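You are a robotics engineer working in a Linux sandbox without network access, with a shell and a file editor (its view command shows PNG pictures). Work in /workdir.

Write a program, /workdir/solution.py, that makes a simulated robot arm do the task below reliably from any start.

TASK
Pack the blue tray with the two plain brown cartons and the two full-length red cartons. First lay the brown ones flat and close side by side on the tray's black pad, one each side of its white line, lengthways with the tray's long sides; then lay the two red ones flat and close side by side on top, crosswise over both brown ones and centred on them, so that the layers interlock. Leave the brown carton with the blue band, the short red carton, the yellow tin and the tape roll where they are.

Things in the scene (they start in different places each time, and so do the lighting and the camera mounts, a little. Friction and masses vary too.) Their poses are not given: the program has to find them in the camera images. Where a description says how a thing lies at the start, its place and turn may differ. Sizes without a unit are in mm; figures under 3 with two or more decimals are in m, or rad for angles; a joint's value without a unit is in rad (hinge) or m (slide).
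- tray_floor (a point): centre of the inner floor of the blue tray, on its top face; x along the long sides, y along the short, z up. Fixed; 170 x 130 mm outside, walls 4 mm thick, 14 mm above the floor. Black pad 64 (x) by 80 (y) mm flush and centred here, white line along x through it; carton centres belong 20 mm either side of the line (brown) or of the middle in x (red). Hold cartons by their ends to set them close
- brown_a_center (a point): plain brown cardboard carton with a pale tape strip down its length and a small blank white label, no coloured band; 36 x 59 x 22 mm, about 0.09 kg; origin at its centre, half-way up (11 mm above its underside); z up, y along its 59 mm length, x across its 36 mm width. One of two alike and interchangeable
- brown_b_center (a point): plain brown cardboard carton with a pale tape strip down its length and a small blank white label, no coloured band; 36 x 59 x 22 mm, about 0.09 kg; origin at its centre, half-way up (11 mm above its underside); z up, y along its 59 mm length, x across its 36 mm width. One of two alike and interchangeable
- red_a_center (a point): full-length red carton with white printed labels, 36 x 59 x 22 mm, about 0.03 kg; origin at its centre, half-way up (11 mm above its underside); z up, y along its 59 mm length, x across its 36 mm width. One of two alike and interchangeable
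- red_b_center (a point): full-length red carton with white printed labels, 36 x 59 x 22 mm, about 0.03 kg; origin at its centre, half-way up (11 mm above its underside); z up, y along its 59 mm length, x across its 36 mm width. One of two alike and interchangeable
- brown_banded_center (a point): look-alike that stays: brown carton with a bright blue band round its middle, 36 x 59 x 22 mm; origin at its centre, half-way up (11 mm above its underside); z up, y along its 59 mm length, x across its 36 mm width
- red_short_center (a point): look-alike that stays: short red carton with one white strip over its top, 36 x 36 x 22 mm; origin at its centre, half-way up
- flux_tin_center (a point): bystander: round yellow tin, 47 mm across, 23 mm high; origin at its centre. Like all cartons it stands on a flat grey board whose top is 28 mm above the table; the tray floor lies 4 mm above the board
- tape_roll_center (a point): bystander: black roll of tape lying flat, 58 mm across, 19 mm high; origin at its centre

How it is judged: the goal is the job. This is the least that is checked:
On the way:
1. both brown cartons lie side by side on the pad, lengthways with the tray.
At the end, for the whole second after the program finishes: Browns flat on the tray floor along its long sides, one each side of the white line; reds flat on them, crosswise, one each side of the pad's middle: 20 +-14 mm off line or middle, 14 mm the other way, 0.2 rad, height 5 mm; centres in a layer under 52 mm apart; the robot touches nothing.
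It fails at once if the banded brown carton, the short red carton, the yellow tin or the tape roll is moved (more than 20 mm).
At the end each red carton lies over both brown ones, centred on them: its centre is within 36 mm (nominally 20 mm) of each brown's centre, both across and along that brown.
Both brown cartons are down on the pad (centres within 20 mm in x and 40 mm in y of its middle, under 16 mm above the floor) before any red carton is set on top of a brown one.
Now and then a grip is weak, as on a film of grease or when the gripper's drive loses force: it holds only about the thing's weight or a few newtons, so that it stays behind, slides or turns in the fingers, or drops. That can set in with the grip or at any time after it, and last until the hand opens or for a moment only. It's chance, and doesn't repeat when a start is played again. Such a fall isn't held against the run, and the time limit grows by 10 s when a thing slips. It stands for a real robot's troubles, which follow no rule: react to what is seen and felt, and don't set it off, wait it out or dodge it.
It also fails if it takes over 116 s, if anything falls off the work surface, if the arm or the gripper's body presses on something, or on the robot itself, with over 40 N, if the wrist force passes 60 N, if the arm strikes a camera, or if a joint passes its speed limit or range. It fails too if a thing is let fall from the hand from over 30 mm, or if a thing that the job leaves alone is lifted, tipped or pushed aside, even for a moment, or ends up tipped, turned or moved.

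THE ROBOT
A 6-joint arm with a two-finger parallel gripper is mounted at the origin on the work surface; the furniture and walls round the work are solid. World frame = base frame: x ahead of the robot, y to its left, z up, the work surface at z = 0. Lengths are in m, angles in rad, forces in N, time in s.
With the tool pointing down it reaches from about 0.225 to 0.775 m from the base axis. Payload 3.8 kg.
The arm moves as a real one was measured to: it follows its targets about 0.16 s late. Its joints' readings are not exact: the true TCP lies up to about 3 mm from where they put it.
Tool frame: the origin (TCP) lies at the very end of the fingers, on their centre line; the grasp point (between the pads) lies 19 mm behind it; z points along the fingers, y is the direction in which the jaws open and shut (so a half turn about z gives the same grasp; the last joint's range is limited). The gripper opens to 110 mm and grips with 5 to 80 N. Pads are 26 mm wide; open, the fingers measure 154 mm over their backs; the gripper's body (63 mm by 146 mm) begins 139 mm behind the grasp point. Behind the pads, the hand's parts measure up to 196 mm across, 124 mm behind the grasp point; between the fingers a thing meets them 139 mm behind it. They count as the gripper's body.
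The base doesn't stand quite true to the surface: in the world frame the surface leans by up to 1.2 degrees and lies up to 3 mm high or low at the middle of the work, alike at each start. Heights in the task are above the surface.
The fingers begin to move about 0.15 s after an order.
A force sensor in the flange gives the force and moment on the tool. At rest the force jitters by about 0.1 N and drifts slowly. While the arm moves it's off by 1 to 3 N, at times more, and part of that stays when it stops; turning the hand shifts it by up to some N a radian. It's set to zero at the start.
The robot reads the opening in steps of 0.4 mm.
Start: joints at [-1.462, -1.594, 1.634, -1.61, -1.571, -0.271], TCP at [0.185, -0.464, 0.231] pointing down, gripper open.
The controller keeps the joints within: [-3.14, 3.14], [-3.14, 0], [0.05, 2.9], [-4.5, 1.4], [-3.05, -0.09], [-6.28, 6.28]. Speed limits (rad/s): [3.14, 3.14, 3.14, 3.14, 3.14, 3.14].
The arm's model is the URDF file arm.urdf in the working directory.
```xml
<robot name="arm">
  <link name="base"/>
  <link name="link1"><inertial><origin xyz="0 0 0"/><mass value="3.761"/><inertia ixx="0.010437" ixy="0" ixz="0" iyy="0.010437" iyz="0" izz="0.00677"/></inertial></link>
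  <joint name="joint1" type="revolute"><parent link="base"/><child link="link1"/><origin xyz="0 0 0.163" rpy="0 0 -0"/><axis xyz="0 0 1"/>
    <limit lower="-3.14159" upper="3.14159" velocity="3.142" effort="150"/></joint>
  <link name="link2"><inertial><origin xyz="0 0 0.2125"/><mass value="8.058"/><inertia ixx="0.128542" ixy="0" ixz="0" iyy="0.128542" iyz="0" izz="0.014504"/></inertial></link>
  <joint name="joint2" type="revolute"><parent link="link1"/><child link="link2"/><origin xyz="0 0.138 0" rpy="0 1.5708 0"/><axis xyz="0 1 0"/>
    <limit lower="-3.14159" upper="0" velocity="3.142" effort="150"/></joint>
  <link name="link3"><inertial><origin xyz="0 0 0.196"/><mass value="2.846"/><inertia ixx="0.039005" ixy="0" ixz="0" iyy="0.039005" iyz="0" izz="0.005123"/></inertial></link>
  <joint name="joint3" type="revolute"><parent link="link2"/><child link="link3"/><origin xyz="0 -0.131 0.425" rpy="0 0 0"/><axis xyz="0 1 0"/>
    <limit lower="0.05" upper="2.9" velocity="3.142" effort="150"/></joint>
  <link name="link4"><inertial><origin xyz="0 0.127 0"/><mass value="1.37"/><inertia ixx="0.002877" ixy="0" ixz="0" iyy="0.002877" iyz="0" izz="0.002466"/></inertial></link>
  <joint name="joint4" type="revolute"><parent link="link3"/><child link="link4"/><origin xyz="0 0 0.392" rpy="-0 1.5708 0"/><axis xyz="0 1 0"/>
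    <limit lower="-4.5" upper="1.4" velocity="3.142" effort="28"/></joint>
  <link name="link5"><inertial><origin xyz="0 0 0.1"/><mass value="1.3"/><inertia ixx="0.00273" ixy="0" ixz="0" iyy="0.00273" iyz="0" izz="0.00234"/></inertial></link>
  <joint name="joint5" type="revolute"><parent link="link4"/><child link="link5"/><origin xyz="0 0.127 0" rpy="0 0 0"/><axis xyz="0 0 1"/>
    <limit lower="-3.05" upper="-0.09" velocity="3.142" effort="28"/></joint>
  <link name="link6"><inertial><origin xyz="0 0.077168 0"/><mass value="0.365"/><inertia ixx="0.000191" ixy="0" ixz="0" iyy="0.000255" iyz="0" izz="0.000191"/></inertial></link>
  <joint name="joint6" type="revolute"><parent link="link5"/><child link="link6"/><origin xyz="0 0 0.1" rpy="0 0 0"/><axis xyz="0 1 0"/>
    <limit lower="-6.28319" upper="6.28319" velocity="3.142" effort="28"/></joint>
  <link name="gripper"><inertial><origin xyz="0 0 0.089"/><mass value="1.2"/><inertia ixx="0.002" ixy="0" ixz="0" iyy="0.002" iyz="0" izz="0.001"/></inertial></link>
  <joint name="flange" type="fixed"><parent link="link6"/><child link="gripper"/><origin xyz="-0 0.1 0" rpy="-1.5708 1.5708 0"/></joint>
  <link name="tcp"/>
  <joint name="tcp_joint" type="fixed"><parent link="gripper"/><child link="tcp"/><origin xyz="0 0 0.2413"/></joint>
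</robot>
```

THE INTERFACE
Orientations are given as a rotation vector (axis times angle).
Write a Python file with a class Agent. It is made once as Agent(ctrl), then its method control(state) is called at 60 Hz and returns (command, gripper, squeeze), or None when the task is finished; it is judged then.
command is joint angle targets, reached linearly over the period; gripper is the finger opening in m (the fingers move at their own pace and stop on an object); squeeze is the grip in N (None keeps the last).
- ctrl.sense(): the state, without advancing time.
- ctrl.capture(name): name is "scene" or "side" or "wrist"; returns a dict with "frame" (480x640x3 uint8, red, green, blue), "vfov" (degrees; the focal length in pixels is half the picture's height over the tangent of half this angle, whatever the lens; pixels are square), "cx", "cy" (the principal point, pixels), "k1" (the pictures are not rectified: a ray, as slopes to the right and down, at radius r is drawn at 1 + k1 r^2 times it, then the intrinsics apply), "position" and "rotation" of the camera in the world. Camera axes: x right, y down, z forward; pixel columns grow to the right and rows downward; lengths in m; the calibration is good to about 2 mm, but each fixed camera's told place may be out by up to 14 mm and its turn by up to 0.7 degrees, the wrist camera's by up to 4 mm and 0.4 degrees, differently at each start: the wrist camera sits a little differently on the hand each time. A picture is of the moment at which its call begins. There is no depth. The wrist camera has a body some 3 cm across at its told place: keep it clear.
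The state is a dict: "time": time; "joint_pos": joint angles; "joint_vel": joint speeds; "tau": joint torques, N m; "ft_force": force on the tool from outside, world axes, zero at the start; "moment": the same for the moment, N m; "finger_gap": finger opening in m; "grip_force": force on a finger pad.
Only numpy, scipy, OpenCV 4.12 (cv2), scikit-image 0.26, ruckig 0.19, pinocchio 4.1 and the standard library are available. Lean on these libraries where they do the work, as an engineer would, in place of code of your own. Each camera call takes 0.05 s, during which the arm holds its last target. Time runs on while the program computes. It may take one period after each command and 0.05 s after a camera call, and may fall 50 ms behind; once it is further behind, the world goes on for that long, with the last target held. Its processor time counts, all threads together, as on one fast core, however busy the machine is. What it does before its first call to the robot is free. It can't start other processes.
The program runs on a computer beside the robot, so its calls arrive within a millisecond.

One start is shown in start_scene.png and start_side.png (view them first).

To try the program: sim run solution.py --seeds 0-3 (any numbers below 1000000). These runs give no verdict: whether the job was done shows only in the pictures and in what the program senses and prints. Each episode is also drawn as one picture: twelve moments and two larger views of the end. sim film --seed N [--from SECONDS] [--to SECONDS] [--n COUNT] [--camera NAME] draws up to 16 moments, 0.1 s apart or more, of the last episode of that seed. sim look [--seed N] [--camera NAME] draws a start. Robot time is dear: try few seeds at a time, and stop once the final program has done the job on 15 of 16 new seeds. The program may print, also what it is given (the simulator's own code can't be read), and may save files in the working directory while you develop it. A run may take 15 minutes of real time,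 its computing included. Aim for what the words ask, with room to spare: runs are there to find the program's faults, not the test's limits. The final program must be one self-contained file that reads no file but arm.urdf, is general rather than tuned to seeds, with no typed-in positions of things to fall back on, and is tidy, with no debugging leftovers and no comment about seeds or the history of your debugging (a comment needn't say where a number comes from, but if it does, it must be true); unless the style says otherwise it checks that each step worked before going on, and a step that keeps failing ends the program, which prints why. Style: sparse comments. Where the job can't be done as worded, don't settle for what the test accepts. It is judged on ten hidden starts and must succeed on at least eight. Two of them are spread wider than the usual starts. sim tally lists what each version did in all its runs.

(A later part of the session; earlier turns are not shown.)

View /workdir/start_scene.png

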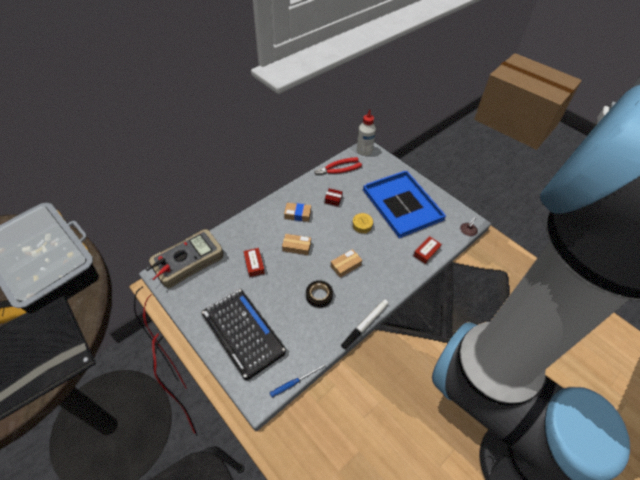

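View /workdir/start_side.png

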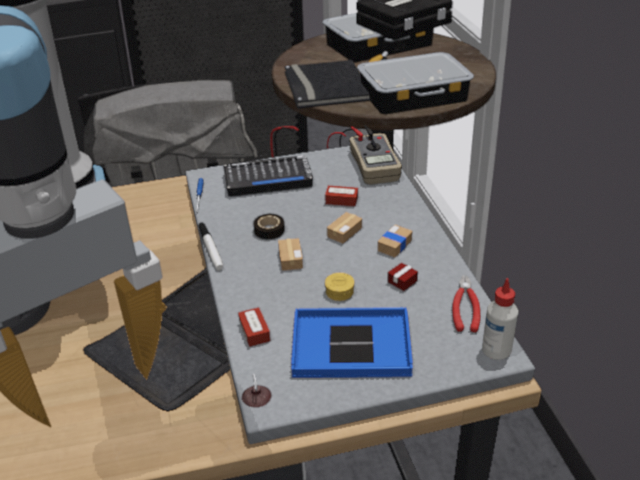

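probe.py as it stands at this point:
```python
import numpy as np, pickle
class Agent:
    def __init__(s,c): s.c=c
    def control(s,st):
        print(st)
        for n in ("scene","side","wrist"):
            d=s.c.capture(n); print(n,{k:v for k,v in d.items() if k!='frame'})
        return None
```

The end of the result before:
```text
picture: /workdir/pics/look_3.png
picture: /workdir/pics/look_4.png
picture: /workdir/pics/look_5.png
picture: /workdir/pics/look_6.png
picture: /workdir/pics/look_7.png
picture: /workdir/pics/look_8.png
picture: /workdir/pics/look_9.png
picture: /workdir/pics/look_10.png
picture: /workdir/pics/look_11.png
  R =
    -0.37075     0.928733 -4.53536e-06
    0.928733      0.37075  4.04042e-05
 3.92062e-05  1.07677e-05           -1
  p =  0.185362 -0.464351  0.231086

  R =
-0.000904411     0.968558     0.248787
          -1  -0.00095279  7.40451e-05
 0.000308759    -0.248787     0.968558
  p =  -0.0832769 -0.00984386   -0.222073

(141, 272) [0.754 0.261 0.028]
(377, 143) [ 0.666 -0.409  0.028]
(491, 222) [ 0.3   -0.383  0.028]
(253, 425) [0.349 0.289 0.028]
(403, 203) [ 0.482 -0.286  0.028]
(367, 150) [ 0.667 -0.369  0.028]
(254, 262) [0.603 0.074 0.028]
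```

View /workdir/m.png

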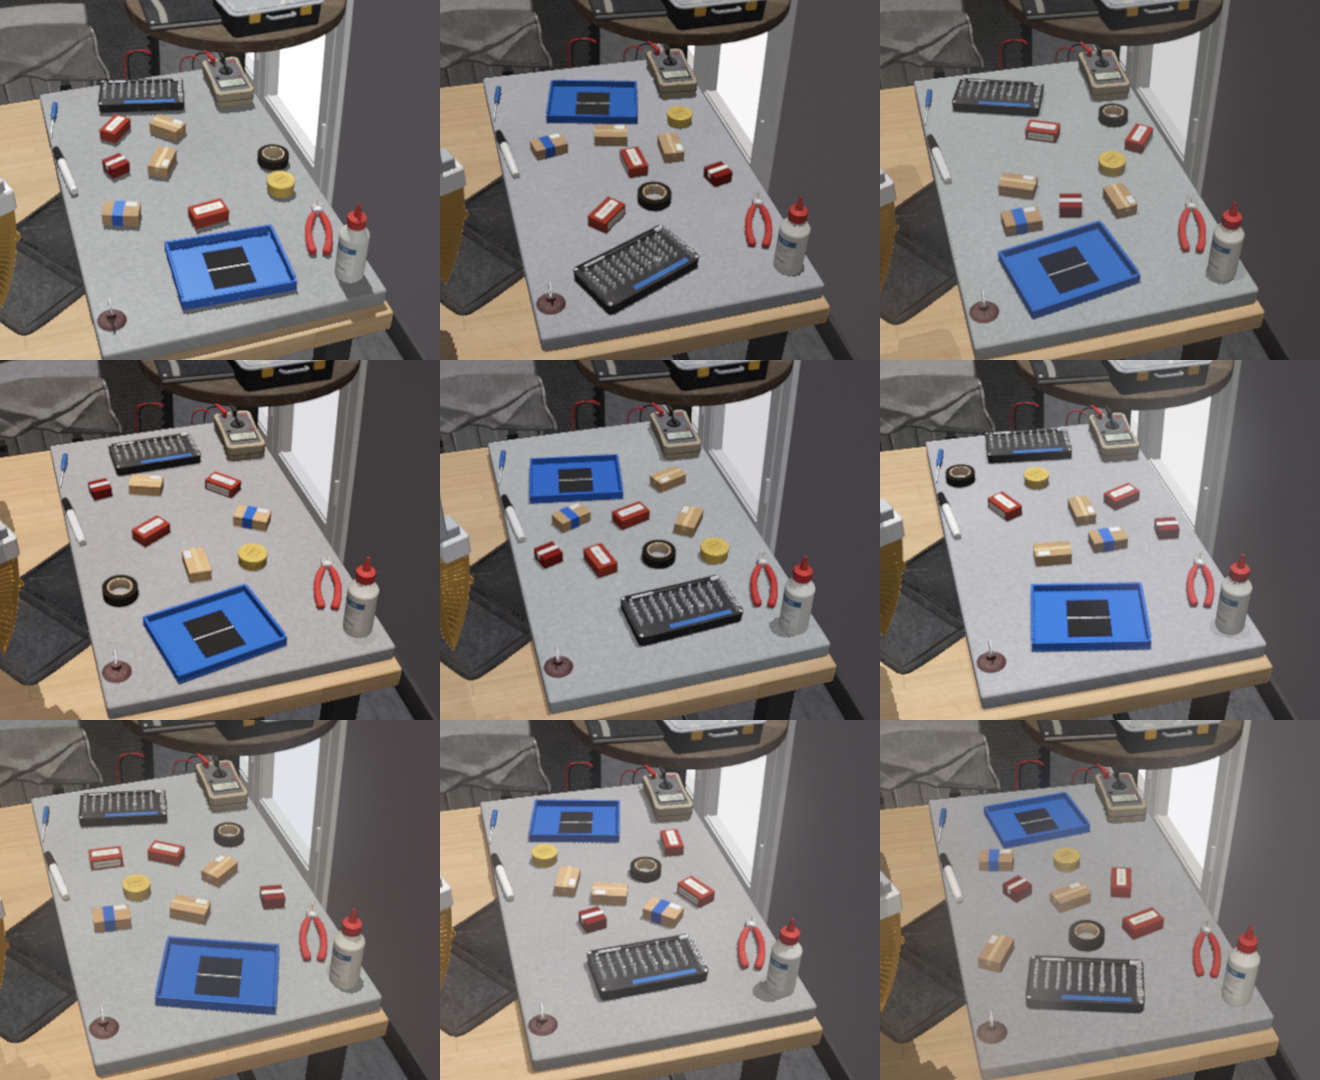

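```bash
cd /workdir; mkdir -p data; cat > probe.py <<'E'
import numpy as np, pickle, pinocchio as pin, time
from ruckig import Ruckig, InputParameter, Trajectory
from scipy.spatial.transform import Rotation as R
DT=1/60
def rot(yaw): return R.from_euler('z',yaw).as_matrix()@np.diag([-1.,1,-1])
class Agent:
    def __init__(s,c):
        s.c=c; s.m=pin.buildModelFromUrdf('arm.urdf'); s.d=s.m.createData(); s.f=s.m.getFrameId('tcp')
        s.g=s.run(); s.gap=.11; s.log=[]; s.tr=[]
    def fk(s,q):
        pin.framesForwardKinematics(s.m,s.d,q); return s.d.oMf[s.f].copy()
    def ik(s,p,q):
        G=pin.SE3(rot(p[3]),np.array(p[:3]))
        for _ in range(20):
            e=pin.log(s.fk(q).actInv(G)).vector
            if np.abs(e).max()<1e-6: break
            q=q+np.linalg.solve(pin.computeFrameJacobian(s.m,s.d,q,s.f),e)
        return q
    def move(s,p):
        i=InputParameter(4); i.current_position=list(s.p); i.target_position=list(p)
        i.max_velocity=[.4,.4,.3,1.6]; i.max_acceleration=[1.2,1.2,1.2,5]; i.max_jerk=[8,8,8,30]
        t=Trajectory(4); Ruckig(4).calculate(i,t)
        for k in range(1,int(t.duration/DT)+2):
            s.p=np.array(t.at_time(min(k*DT,t.duration))[0]); s.q=s.ik(s.p,s.q); yield
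        for _ in range(30): yield
    def snap(s,n='wrist'):
        st=s.c.sense(); d=s.c.capture(n); d['q']=st['joint_pos']; d['name']=n; d['gap']=st['finger_gap']; d['T']=s.fk(d['q']).homogeneous; s.log.append(d)
    def run(s):
        s.q=s.st['joint_pos'].copy(); T=s.fk(s.q); s.p=np.array([*T.translation,np.arctan2(-T.rotation[1,0],-T.rotation[0,0])])
        for n in('scene','side','wrist'): s.snap(n)
        for p in [(.45,-.24,.28,0),(.45,-.05,.28,0),(.45,.14,.28,0),(.48,.1,.15,0),(.5,-.08,.15,1.57),(.48,-.25,.15,0)]:
            yield from s.move(p); s.snap()
        for g in (.06,0):
            s.gap=g
            for _ in range(50): yield
            s.snap(); s.snap('side'); s.snap('scene')
        pickle.dump((s.log,s.tr),open('data/p%d.pkl'%(time.time()*10),'wb'))
    def control(s,st):
        s.st=st
        try: next(s.g)
        except StopIteration: return None
        s.tr.append((st,s.p.copy(),s.q.copy()))
        return s.q,s.gap,20
E
sim run probe.py --seeds 0,3,10 || sim run probe.py --seeds 2-4; ls data pics
```

```text
seed 0: ran (13.7 s)
  peaks (forces smoothed over 0.04 s; joint_speed as a share of its limit): {'wrist_N': 2.12, 'joint_speed': 0.6}
seed 3: ran (13.68 s)
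  peaks (forces smoothed over 0.04 s; joint_speed as a share of its limit): {'wrist_N': 2.12, 'joint_speed': 0.6}
seed 10: ran (13.7 s)
  peaks (forces smoothed over 0.04 s; joint_speed as a share of its limit): {'wrist_N': 2.12, 'joint_speed': 0.6}
seed 0 drawn, picture: /workdir/pics/film_4_0.png
seed 3 drawn, picture: /workdir/pics/film_4_3.png
seed 10 drawn, picture: /workdir/pics/film_4_10.png
3 run
data:
p17992209033.pkl
p17992209035.pkl
p17992209039.pkl

pics:
film_4_0.png
film_4_10.png
film_4_3.png
look_1.png
look_10.png
look_11.png
look_2.png
look_3.png
look_4.png
look_5.png
look_6.png
look_7.png
look_8.png
look_9.png
```

```bash
cd /workdir; python3 - <<'E'
import pickle,glob,cv2,numpy as np
from scipy.spatial.transform import Rotation as R
np.set_printoptions(precision=4,suppress=True,linewidth=150)
for k,f in enumerate(sorted(glob.glob('data/p*.pkl'))):
    L,tr=pickle.load(open(f,'rb'))
    W=[d for d in L if d['name']=='wrist']
    ims=[d['frame'][...,::-1] for d in W]
    cv2.imwrite(f'w{k}.png',np.vstack([np.hstack(ims[i*3:i*3+3]) for i in range(3)]))
    for d in W[:4]:
        C=np.eye(4);C[:3,:3]=R.from_rotvec(d['rotation']).as_matrix();C[:3,3]=d['position']
        X=np.linalg.inv(d['T'])@C; print(X[:3,3],R.from_matrix(X[:3,:3]).as_rotvec(),d['vfov'],d['cx'],d['cy'],d['k1'],d['gap'])
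    if k==0:
        for st,p,q in tr[60:220:5]: print(round(st['time'],2),p,st['joint_pos']-q,st['ft_force'])
        print([round(st['finger_gap'],4) for st,p,q in tr[-100::3]])
E
```

View /workdir/w0.png

View /workdir/w2.png

View /workdir/pics/film_4_0.png

```text
[-0.0833 -0.0099 -0.222 ] [-0.1976  0.1973 -1.5627] 50.69561303734558 320.06041160738 241.30576728059359 0.0004959759947944425 0.110495
[-0.0833 -0.0098 -0.2221] [-0.1976  0.1973 -1.5628] 50.69561303734558 320.06041160738 241.30576728059359 0.0004959759947944425 0.11011
[-0.0833 -0.0099 -0.222 ] [-0.1976  0.1973 -1.5627] 50.69561303734558 320.06041160738 241.30576728059359 0.0004959759947944425 0.11011
[-0.0833 -0.0099 -0.222 ] [-0.1976  0.1973 -1.5627] 50.69561303734558 320.06041160738 241.30576728059359 0.0004959759947944425 0.11011
1.15 [ 0.4372 -0.2528  0.2737 -0.0487] [-0.1253 -0.036   0.0543 -0.0185  0.0001  0.066 ] [-5.9481 -1.9303 -0.2401]
1.23 [ 0.447  -0.243   0.2775 -0.0112] [-0.0894 -0.0277  0.0467 -0.0191  0.0002  0.0399] [-6.5043 -1.557  -0.525 ]
1.32 [ 0.4499 -0.2401  0.2799 -0.0005] [-0.0493 -0.0164  0.0323 -0.0159  0.0003  0.0202] [-7.5844 -1.4077 -0.8846]
1.4 [ 0.45 -0.24  0.28 -0.  ] [-0.0209 -0.0073  0.0152 -0.0081  0.0003  0.0086] [-7.0652 -0.8792 -0.3582]
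1.48 [ 0.45 -0.24  0.28 -0.  ] [-0.0078 -0.0029  0.006  -0.0034  0.0002  0.0034] [-7.9331 -2.8855  0.0359]
1.57 [ 0.45 -0.24  0.28 -0.  ] [-0.0028 -0.001   0.0022 -0.0013  0.0001  0.0012] [-8.7249 -3.2943 -0.201 ]
1.65 [ 0.45 -0.24  0.28 -0.  ] [-0.001  -0.0004  0.0009 -0.0005  0.      0.0005] [-7.955  -3.0478 -0.2797]
1.73 [ 0.45 -0.24  0.28 -0.  ] [-0.0003 -0.0001  0.0003 -0.0002  0.      0.0002] [-8.3207 -3.292  -0.5973]
1.82 [ 0.45 -0.24  0.28 -0.  ] [-0.0001 -0.0001  0.0001 -0.0001 -0.      0.0001] [-8.1297 -3.4199 -0.667 ]
1.95 [ 0.45 -0.24  0.28 -0.  ] [-0.0001  0.0001 -0.      0.      0.     -0.0001] [-7.9737 -3.2679 -0.5372]
2.03 [ 0.45   -0.2379  0.28   -0.    ] [-0.0031  0.0024 -0.0024 -0.     -0.     -0.0031] [-7.9865 -3.2809 -0.6135]
2.12 [ 0.45   -0.2295  0.28   -0.    ] [-0.0147  0.011  -0.011  -0.0001 -0.0001 -0.0145] [-8.5275 -4.0461 -0.5851]
2.2 [ 0.45   -0.2128  0.28   -0.    ] [-0.0348  0.0249 -0.0242 -0.0005 -0.0001 -0.0345] [-9.0368 -4.7622 -0.2378]
2.28 [ 0.45   -0.1879  0.28   -0.    ] [-0.0608  0.0392 -0.0375 -0.0015 -0.0002 -0.0601] [-7.9277 -4.3236  0.0447]
2.37 [ 0.45   -0.1568  0.28   -0.    ] [-0.0877  0.0489 -0.0458 -0.0028 -0.0002 -0.0869] [-8.9524 -5.5054 -0.7972]
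2.45 [ 0.45   -0.1241  0.28   -0.    ] [-0.108   0.0498 -0.0456 -0.004  -0.0001 -0.1072] [-8.5218 -4.0524 -0.4556]
2.53 [ 0.45   -0.0943  0.28   -0.    ] [-0.115   0.0425 -0.0381 -0.0042 -0.0001 -0.1145] [-10.4564  -4.1826   0.2129]
2.62 [ 0.45   -0.0716  0.28   -0.    ] [-0.1049  0.0307 -0.0272 -0.0035  0.     -0.1048] [-8.331  -2.9643 -0.3082]
2.7 [ 0.45   -0.0573  0.28   -0.    ] [-0.0816  0.0191 -0.0169 -0.0023  0.0002 -0.0819] [-8.3879 -1.6494 -1.1914]
2.78 [ 0.45   -0.0511  0.28   -0.    ] [-0.0518  0.0102 -0.0091 -0.0013  0.0002 -0.0524] [-7.4024 -1.7983 -1.4283]
2.87 [ 0.45 -0.05  0.28 -0.  ] [-0.0251  0.0044 -0.0042 -0.0006  0.0002 -0.0259] [-8.4722 -2.6423 -0.059 ]
2.95 [ 0.45 -0.05  0.28 -0.  ] [-0.0099  0.0016 -0.0017 -0.0002  0.0001 -0.0107] [-7.9722 -2.471   0.3412]
3.03 [ 0.45 -0.05  0.28 -0.  ] [-0.0035  0.0006 -0.0006 -0.0001  0.0001 -0.0041] [-7.9297 -3.3719 -0.3688]
3.12 [ 0.45 -0.05  0.28 -0.  ] [-0.0013  0.0002 -0.0002 -0.0001  0.     -0.0016] [-7.6613 -3.516  -0.5828]
3.2 [ 0.45 -0.05  0.28 -0.  ] [-0.0004  0.0001 -0.0001 -0.      0.     -0.0006] [-8.0265 -3.8945 -0.4049]
3.28 [ 0.45 -0.05  0.28 -0.  ] [-0.0002  0.     -0.     -0.     -0.     -0.0002] [-8.0808 -3.7976 -0.2704]
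3.37 [ 0.45 -0.05  0.28 -0.  ] [-0.0001  0.     -0.      0.      0.     -0.0001] [-8.0788 -4.0285 -0.1964]
3.5 [ 0.45   -0.0496  0.28   -0.    ] [-0.0009  0.0001 -0.0001 -0.     -0.     -0.0009] [-7.9953 -3.6961 -0.252 ]
3.58 [ 0.45   -0.0455  0.28   -0.    ] [-0.0093  0.0012 -0.001  -0.0002 -0.     -0.0093] [-8.0744 -4.162  -0.2267]
3.67 [ 0.45   -0.0338  0.28   -0.    ] [-0.031   0.0033 -0.0028 -0.0005 -0.0001 -0.0308] [-8.3931 -4.7377 -0.4119]
3.75 [ 0.45   -0.0138  0.28   -0.    ] [-0.0622  0.0046 -0.0038 -0.0007 -0.0002 -0.0617] [-8.4795 -4.9435 -0.8302]
3.83 [ 0.45   0.014  0.28  -0.   ] [-0.0974  0.0026 -0.002  -0.0004 -0.0002 -0.0966] [-8.0905 -5.6968  0.2767]
[0.1101, 0.1101, 0.1101, 0.1101, 0.1009, 0.0839, 0.0689, 0.0631, 0.0612, 0.0604, 0.0601, 0.0601, 0.0601, 0.0601, 0.0601, 0.0601, 0.0601, 0.0601, 0.0601, 0.0601, 0.0585, 0.0458, 0.0277, 0.0104, 0.0038, 0.0012, 0.0004, 0.0004, 0.0004, 0.0004, 0.0004, 0.0004, 0.0004, 0.0004]
[-0.0833 -0.0098 -0.222 ] [-0.1976  0.1973 -1.5628] 50.69561303734558 320.06041160738 241.30576728059359 0.0004959759947944425 0.110495
[-0.0833 -0.0099 -0.2221] [-0.1976  0.1973 -1.5627] 50.69561303734558 320.06041160738 241.30576728059359 0.0004959759947944425 0.11011
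[-0.0833 -0.0099 -0.222 ] [-0.1976  0.1973 -1.5627] 50.69561303734558 320.06041160738 241.30576728059359 0.0004959759947944425 0.11011
[-0.0833 -0.0098 -0.2221] [-0.1976  0.1972 -1.5628] 50.69561303734558 320.06041160738 241.30576728059359 0.0004959759947944425 0.11011
[-0.0833 -0.0098 -0.2221] [-0.1976  0.1973 -1.5627] 50.69561303734558 320.06041160738 241.30576728059359 0.0004959759947944425 0.110495
[-0.0833 -0.0099 -0.2221] [-0.1976  0.1972 -1.5627] 50.69561303734558 320.06041160738 241.30576728059359 0.0004959759947944425 0.11011
[-0.0833 -0.0098 -0.222 ] [-0.1977  0.1973 -1.5628] 50.69561303734558 320.06041160738 241.30576728059359 0.0004959759947944425 0.11011
[-0.0833 -0.0099 -0.2221] [-0.1976  0.1973 -1.5627] 50.69561303734558 320.06041160738 241.30576728059359 0.0004959759947944425 0.11011
```

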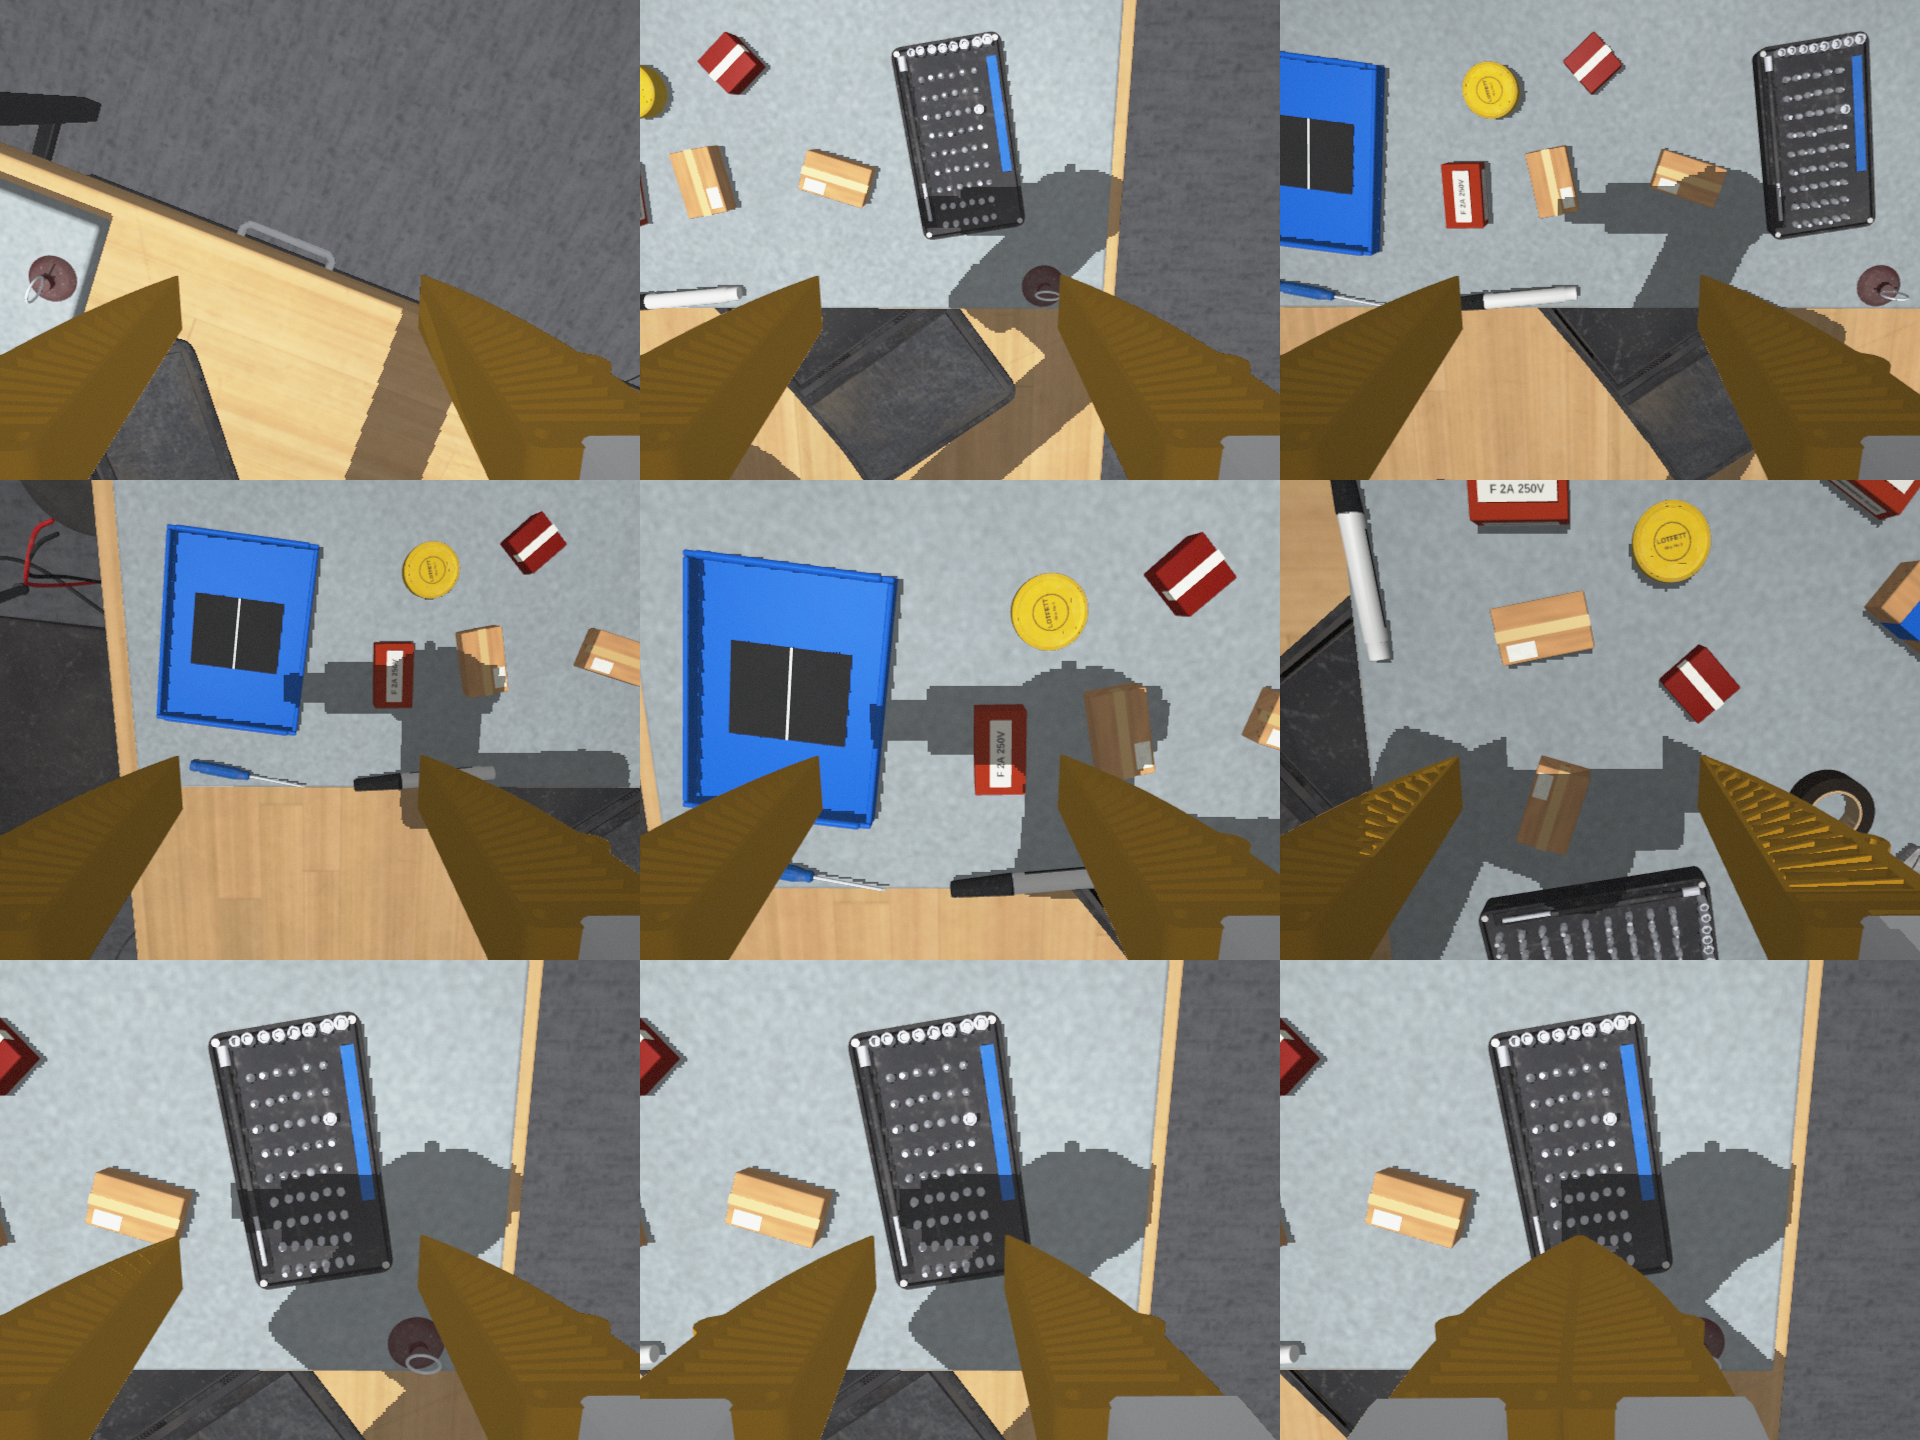

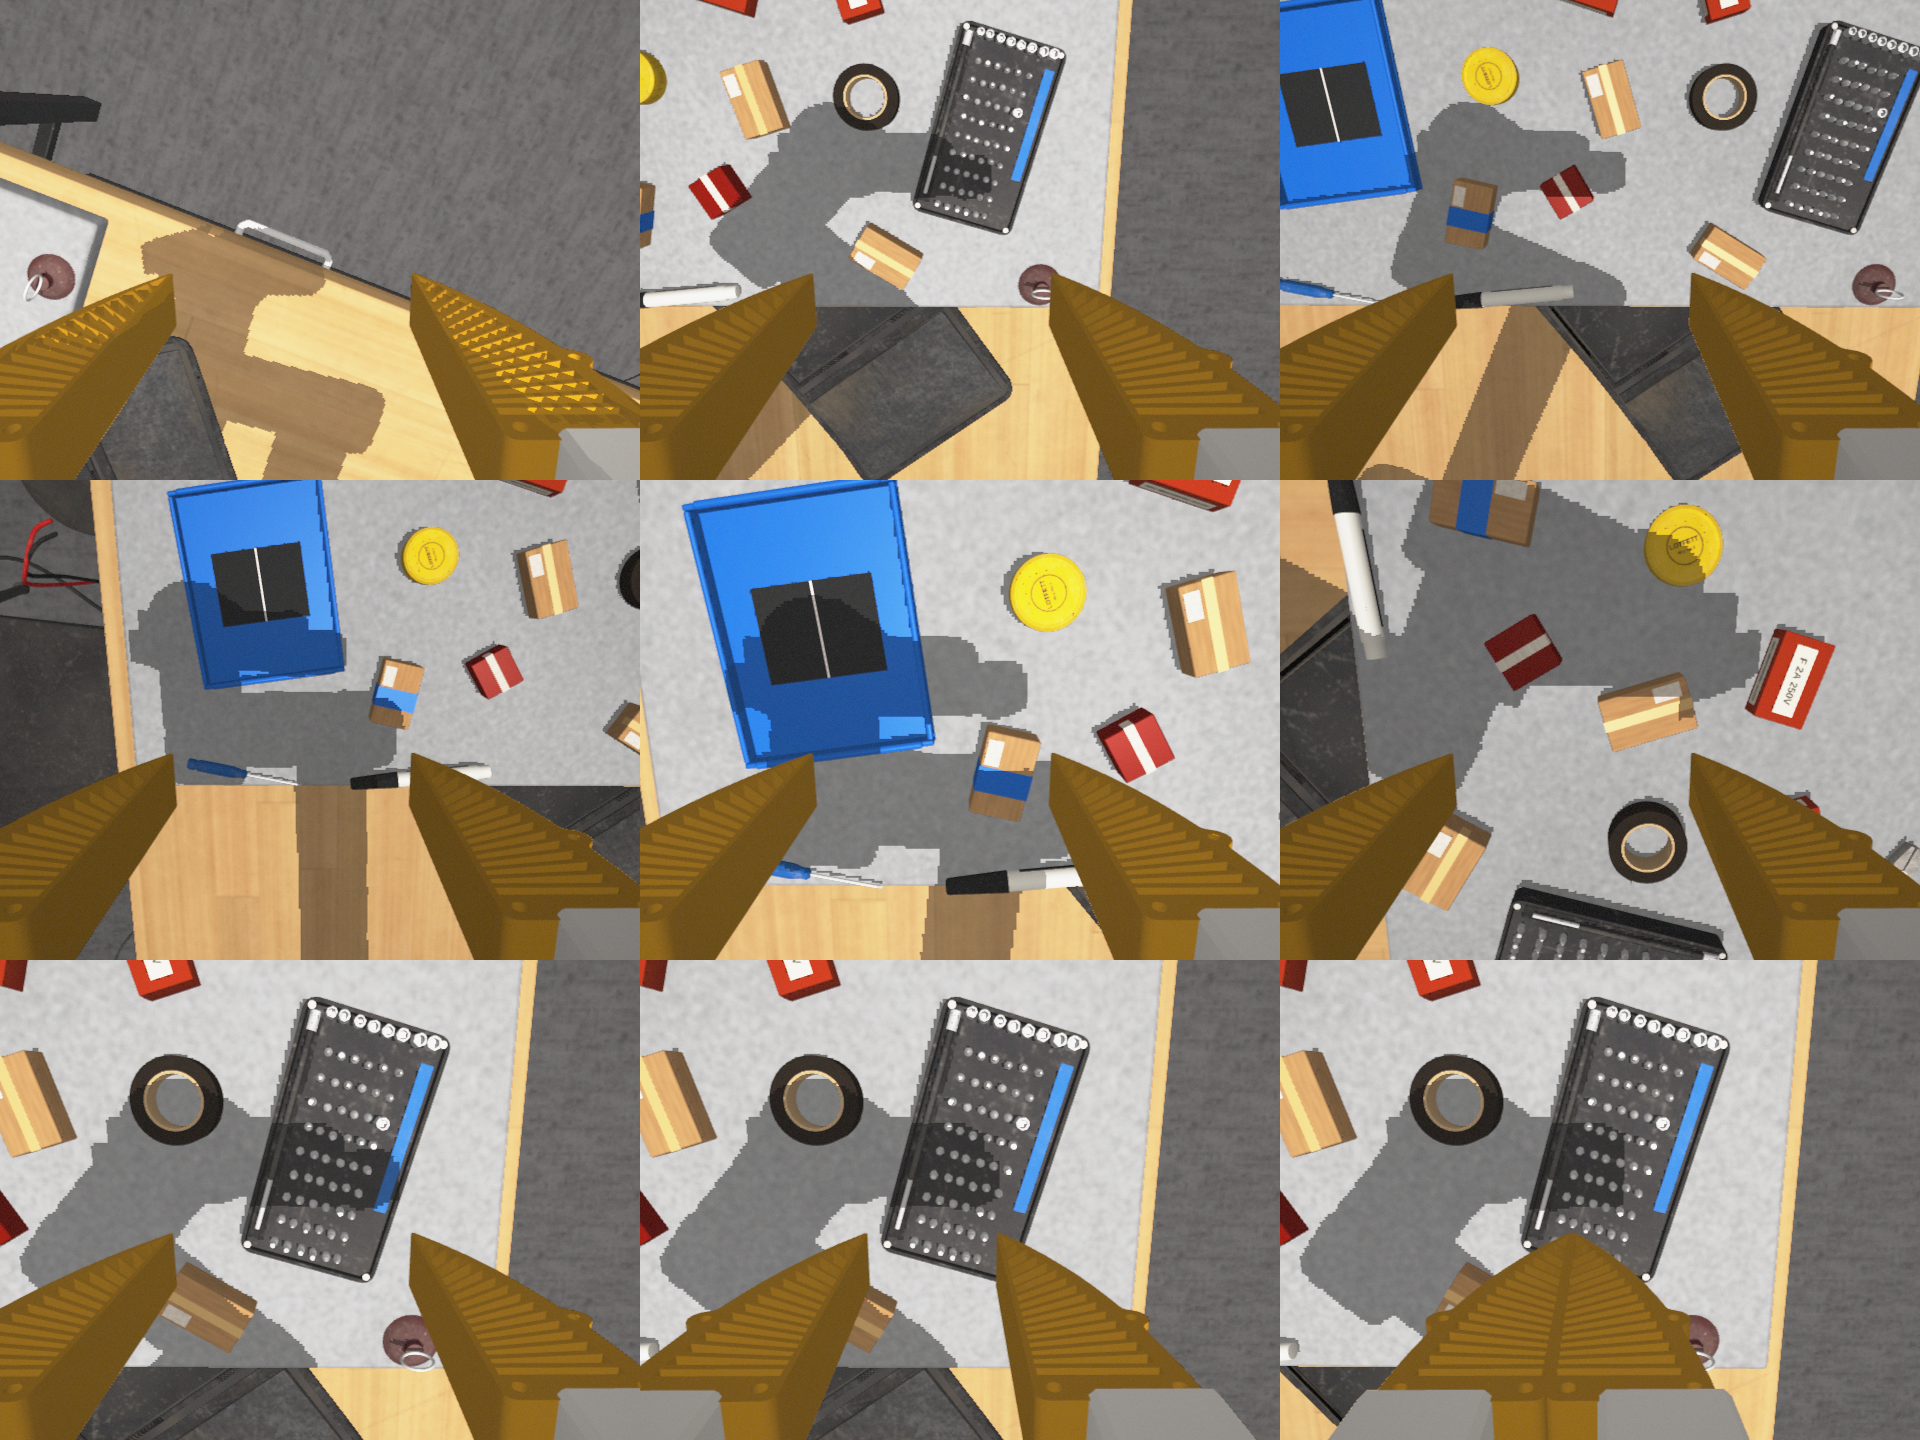

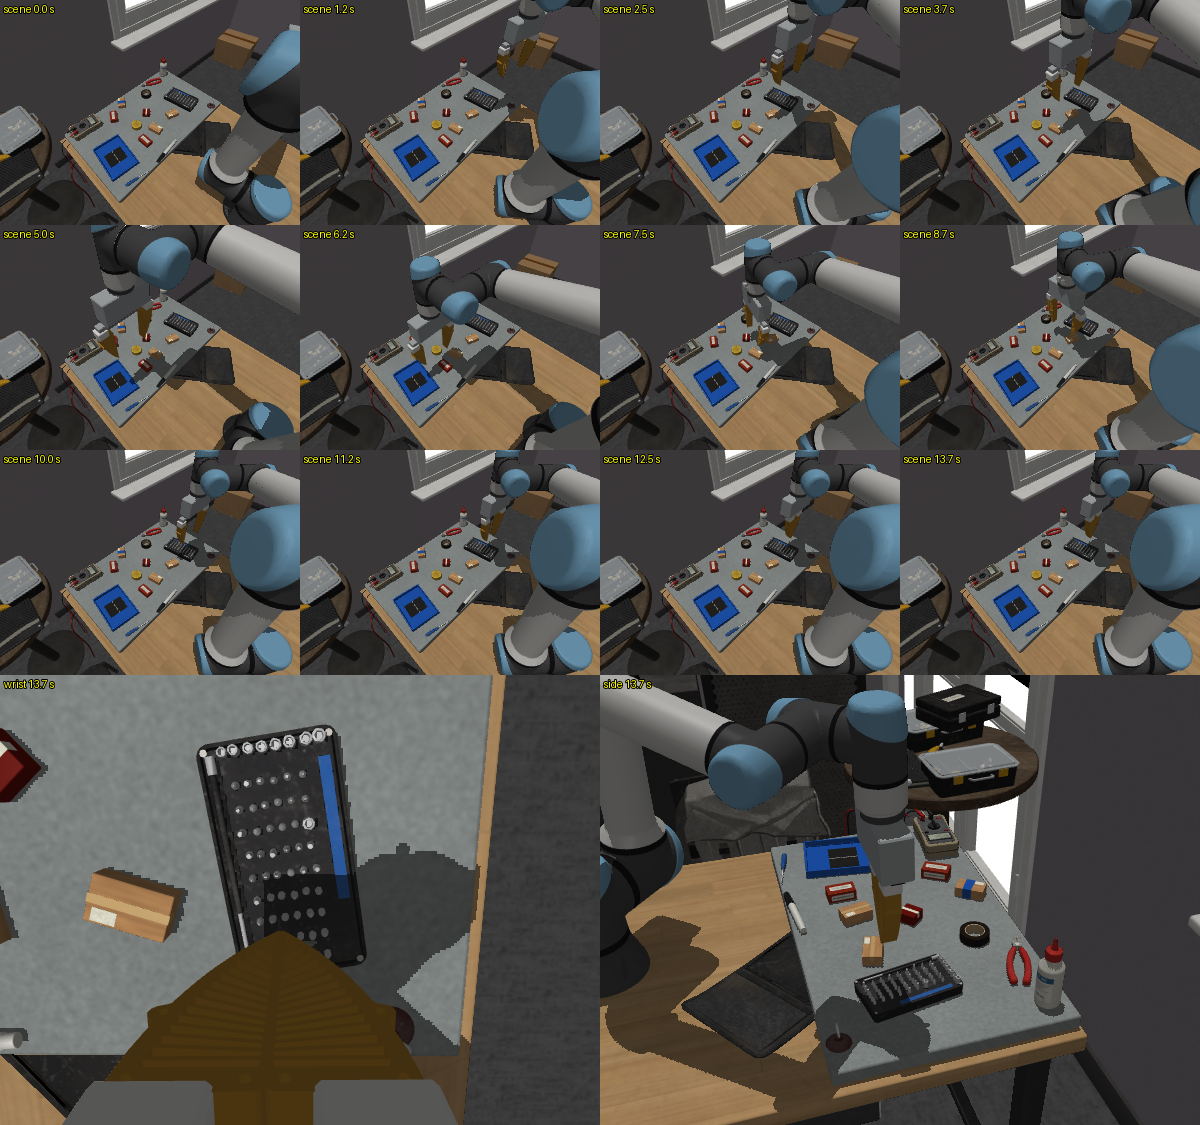

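```bash
cd /workdir; cat > t1.py <<'E'
import pickle,glob,cv2,numpy as np
from scipy.spatial.transform import Rotation as R
np.set_printoptions(precision=4,suppress=True,linewidth=150)
rows=[];crops=[]
for k,f in enumerate(sorted(glob.glob('data/p*.pkl'))):
    L,tr=pickle.load(open(f,'rb'))
    W=[d for d in L if d['name']=='wrist']
    r=[]
    for d in (W[1],W[4],W[5]):
        h,s,v=cv2.split(cv2.cvtColor(d['frame'].astype(np.float32)/255,cv2.COLOR_RGB2HSV))
        o=(d['frame'][...,::-1]//3).copy()
        o[(h>18)&(h<62)&(s>.25)&(s<=.66)]=(80,160,255)
        o[(h>30)&(h<62)&(s>.66)]=(0,255,0)
        o[((h<=18)|(h>340))&(s>.45)&(v>.08)]=(0,0,255)
        o[(h>195)&(h<240)&(s>.45)]=(255,0,0)
        r.append(o)
    rows.append(np.hstack(r))
    crops.append(np.hstack([cv2.resize(x,None,fx=5,fy=5,interpolation=0) for x in (W[6]['frame'][260:350,130:200],W[6]['frame'][260:350,395:465],W[8]['frame'][260:350,220:380])])[...,::-1])
    d=W[5];hsv=cv2.cvtColor(d['frame'].astype(np.float32)/255,cv2.COLOR_RGB2HSV)
    print('finger',hsv[340,150],hsv[400,100],hsv[330,430],hsv[400,480])
cv2.imwrite('m.png',np.vstack(rows));cv2.imwrite('c.png',np.vstack(crops))
E
python3 t1.py
```

View /workdir/m.png

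View /workdir/c.png

```text
finger [40.      0.7765  0.3333] [43.      0.7229  0.3255] [37.7419  0.7126  0.3412] [37.      0.7059  0.3333]
finger [37.3913  0.69    0.3922] [38.4615  0.7879  0.3882] [39.7297  0.7551  0.3843] [39.1667  0.7273  0.3882]
finger [39.7402  0.8021  0.3765] [40.      0.7979  0.3686] [36.4865  0.74    0.3922] [40.      0.8041  0.3804]
```

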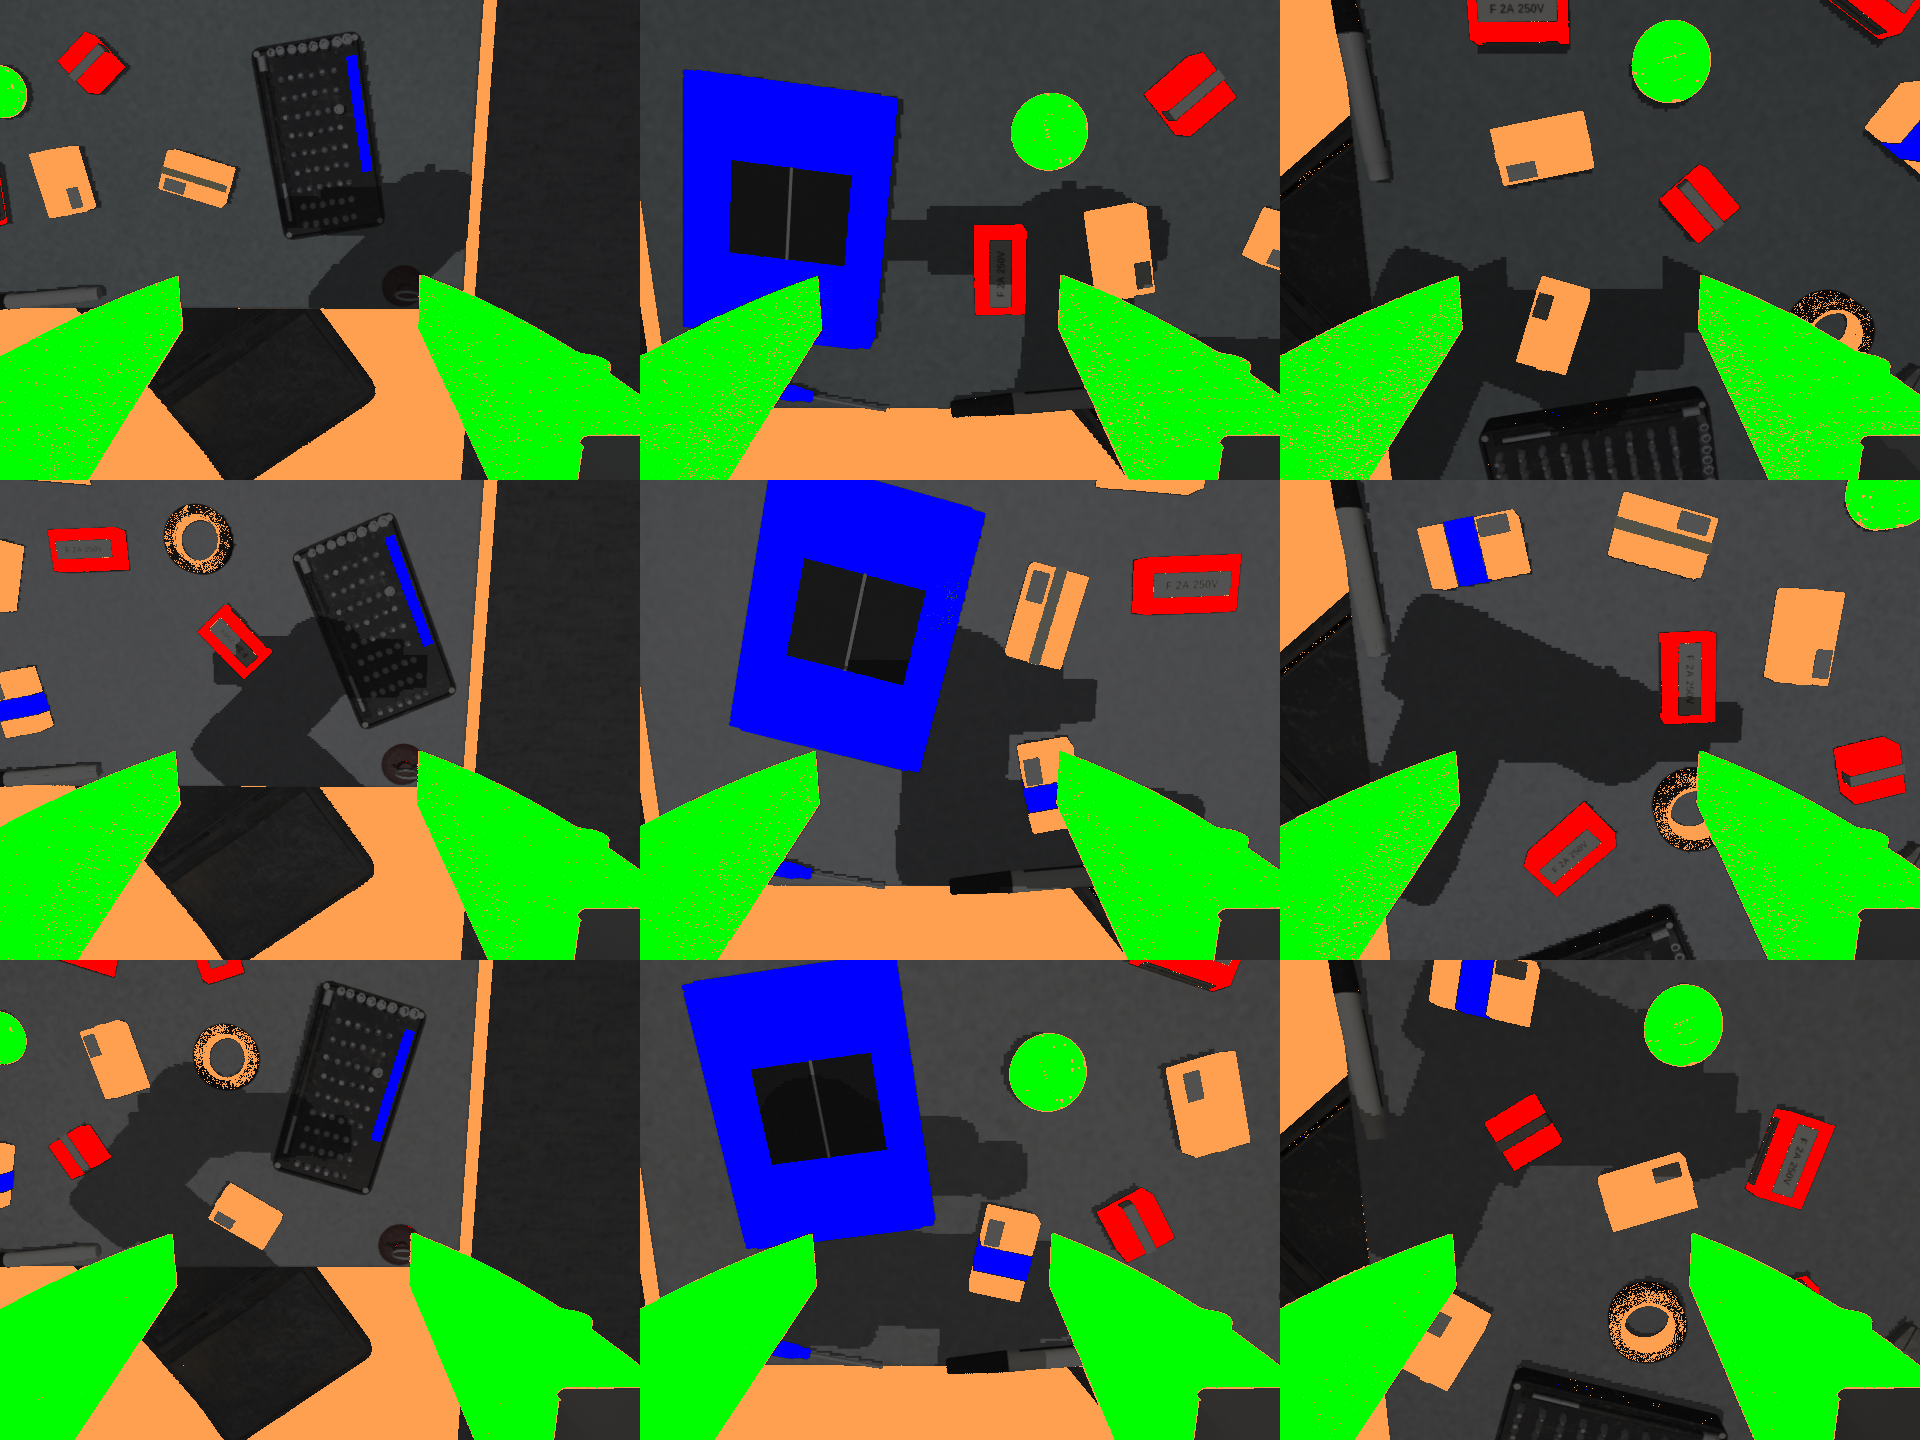

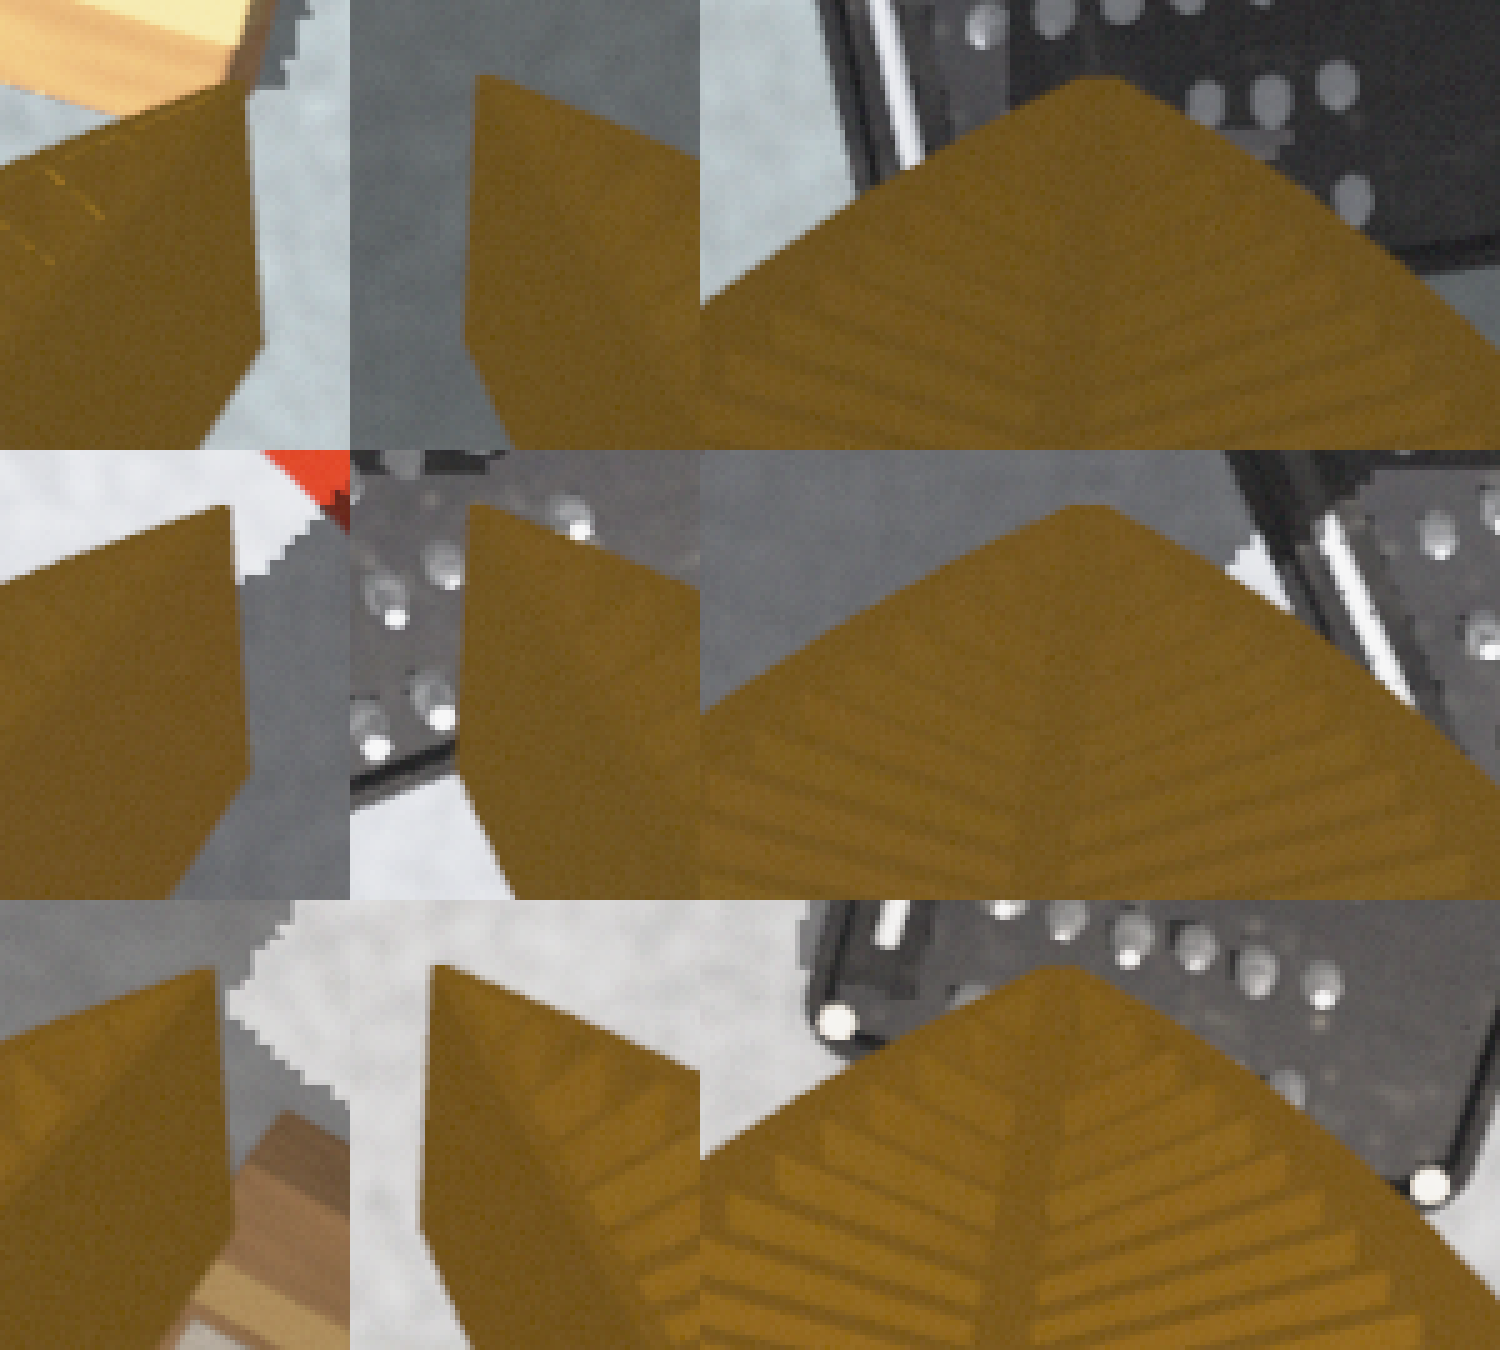

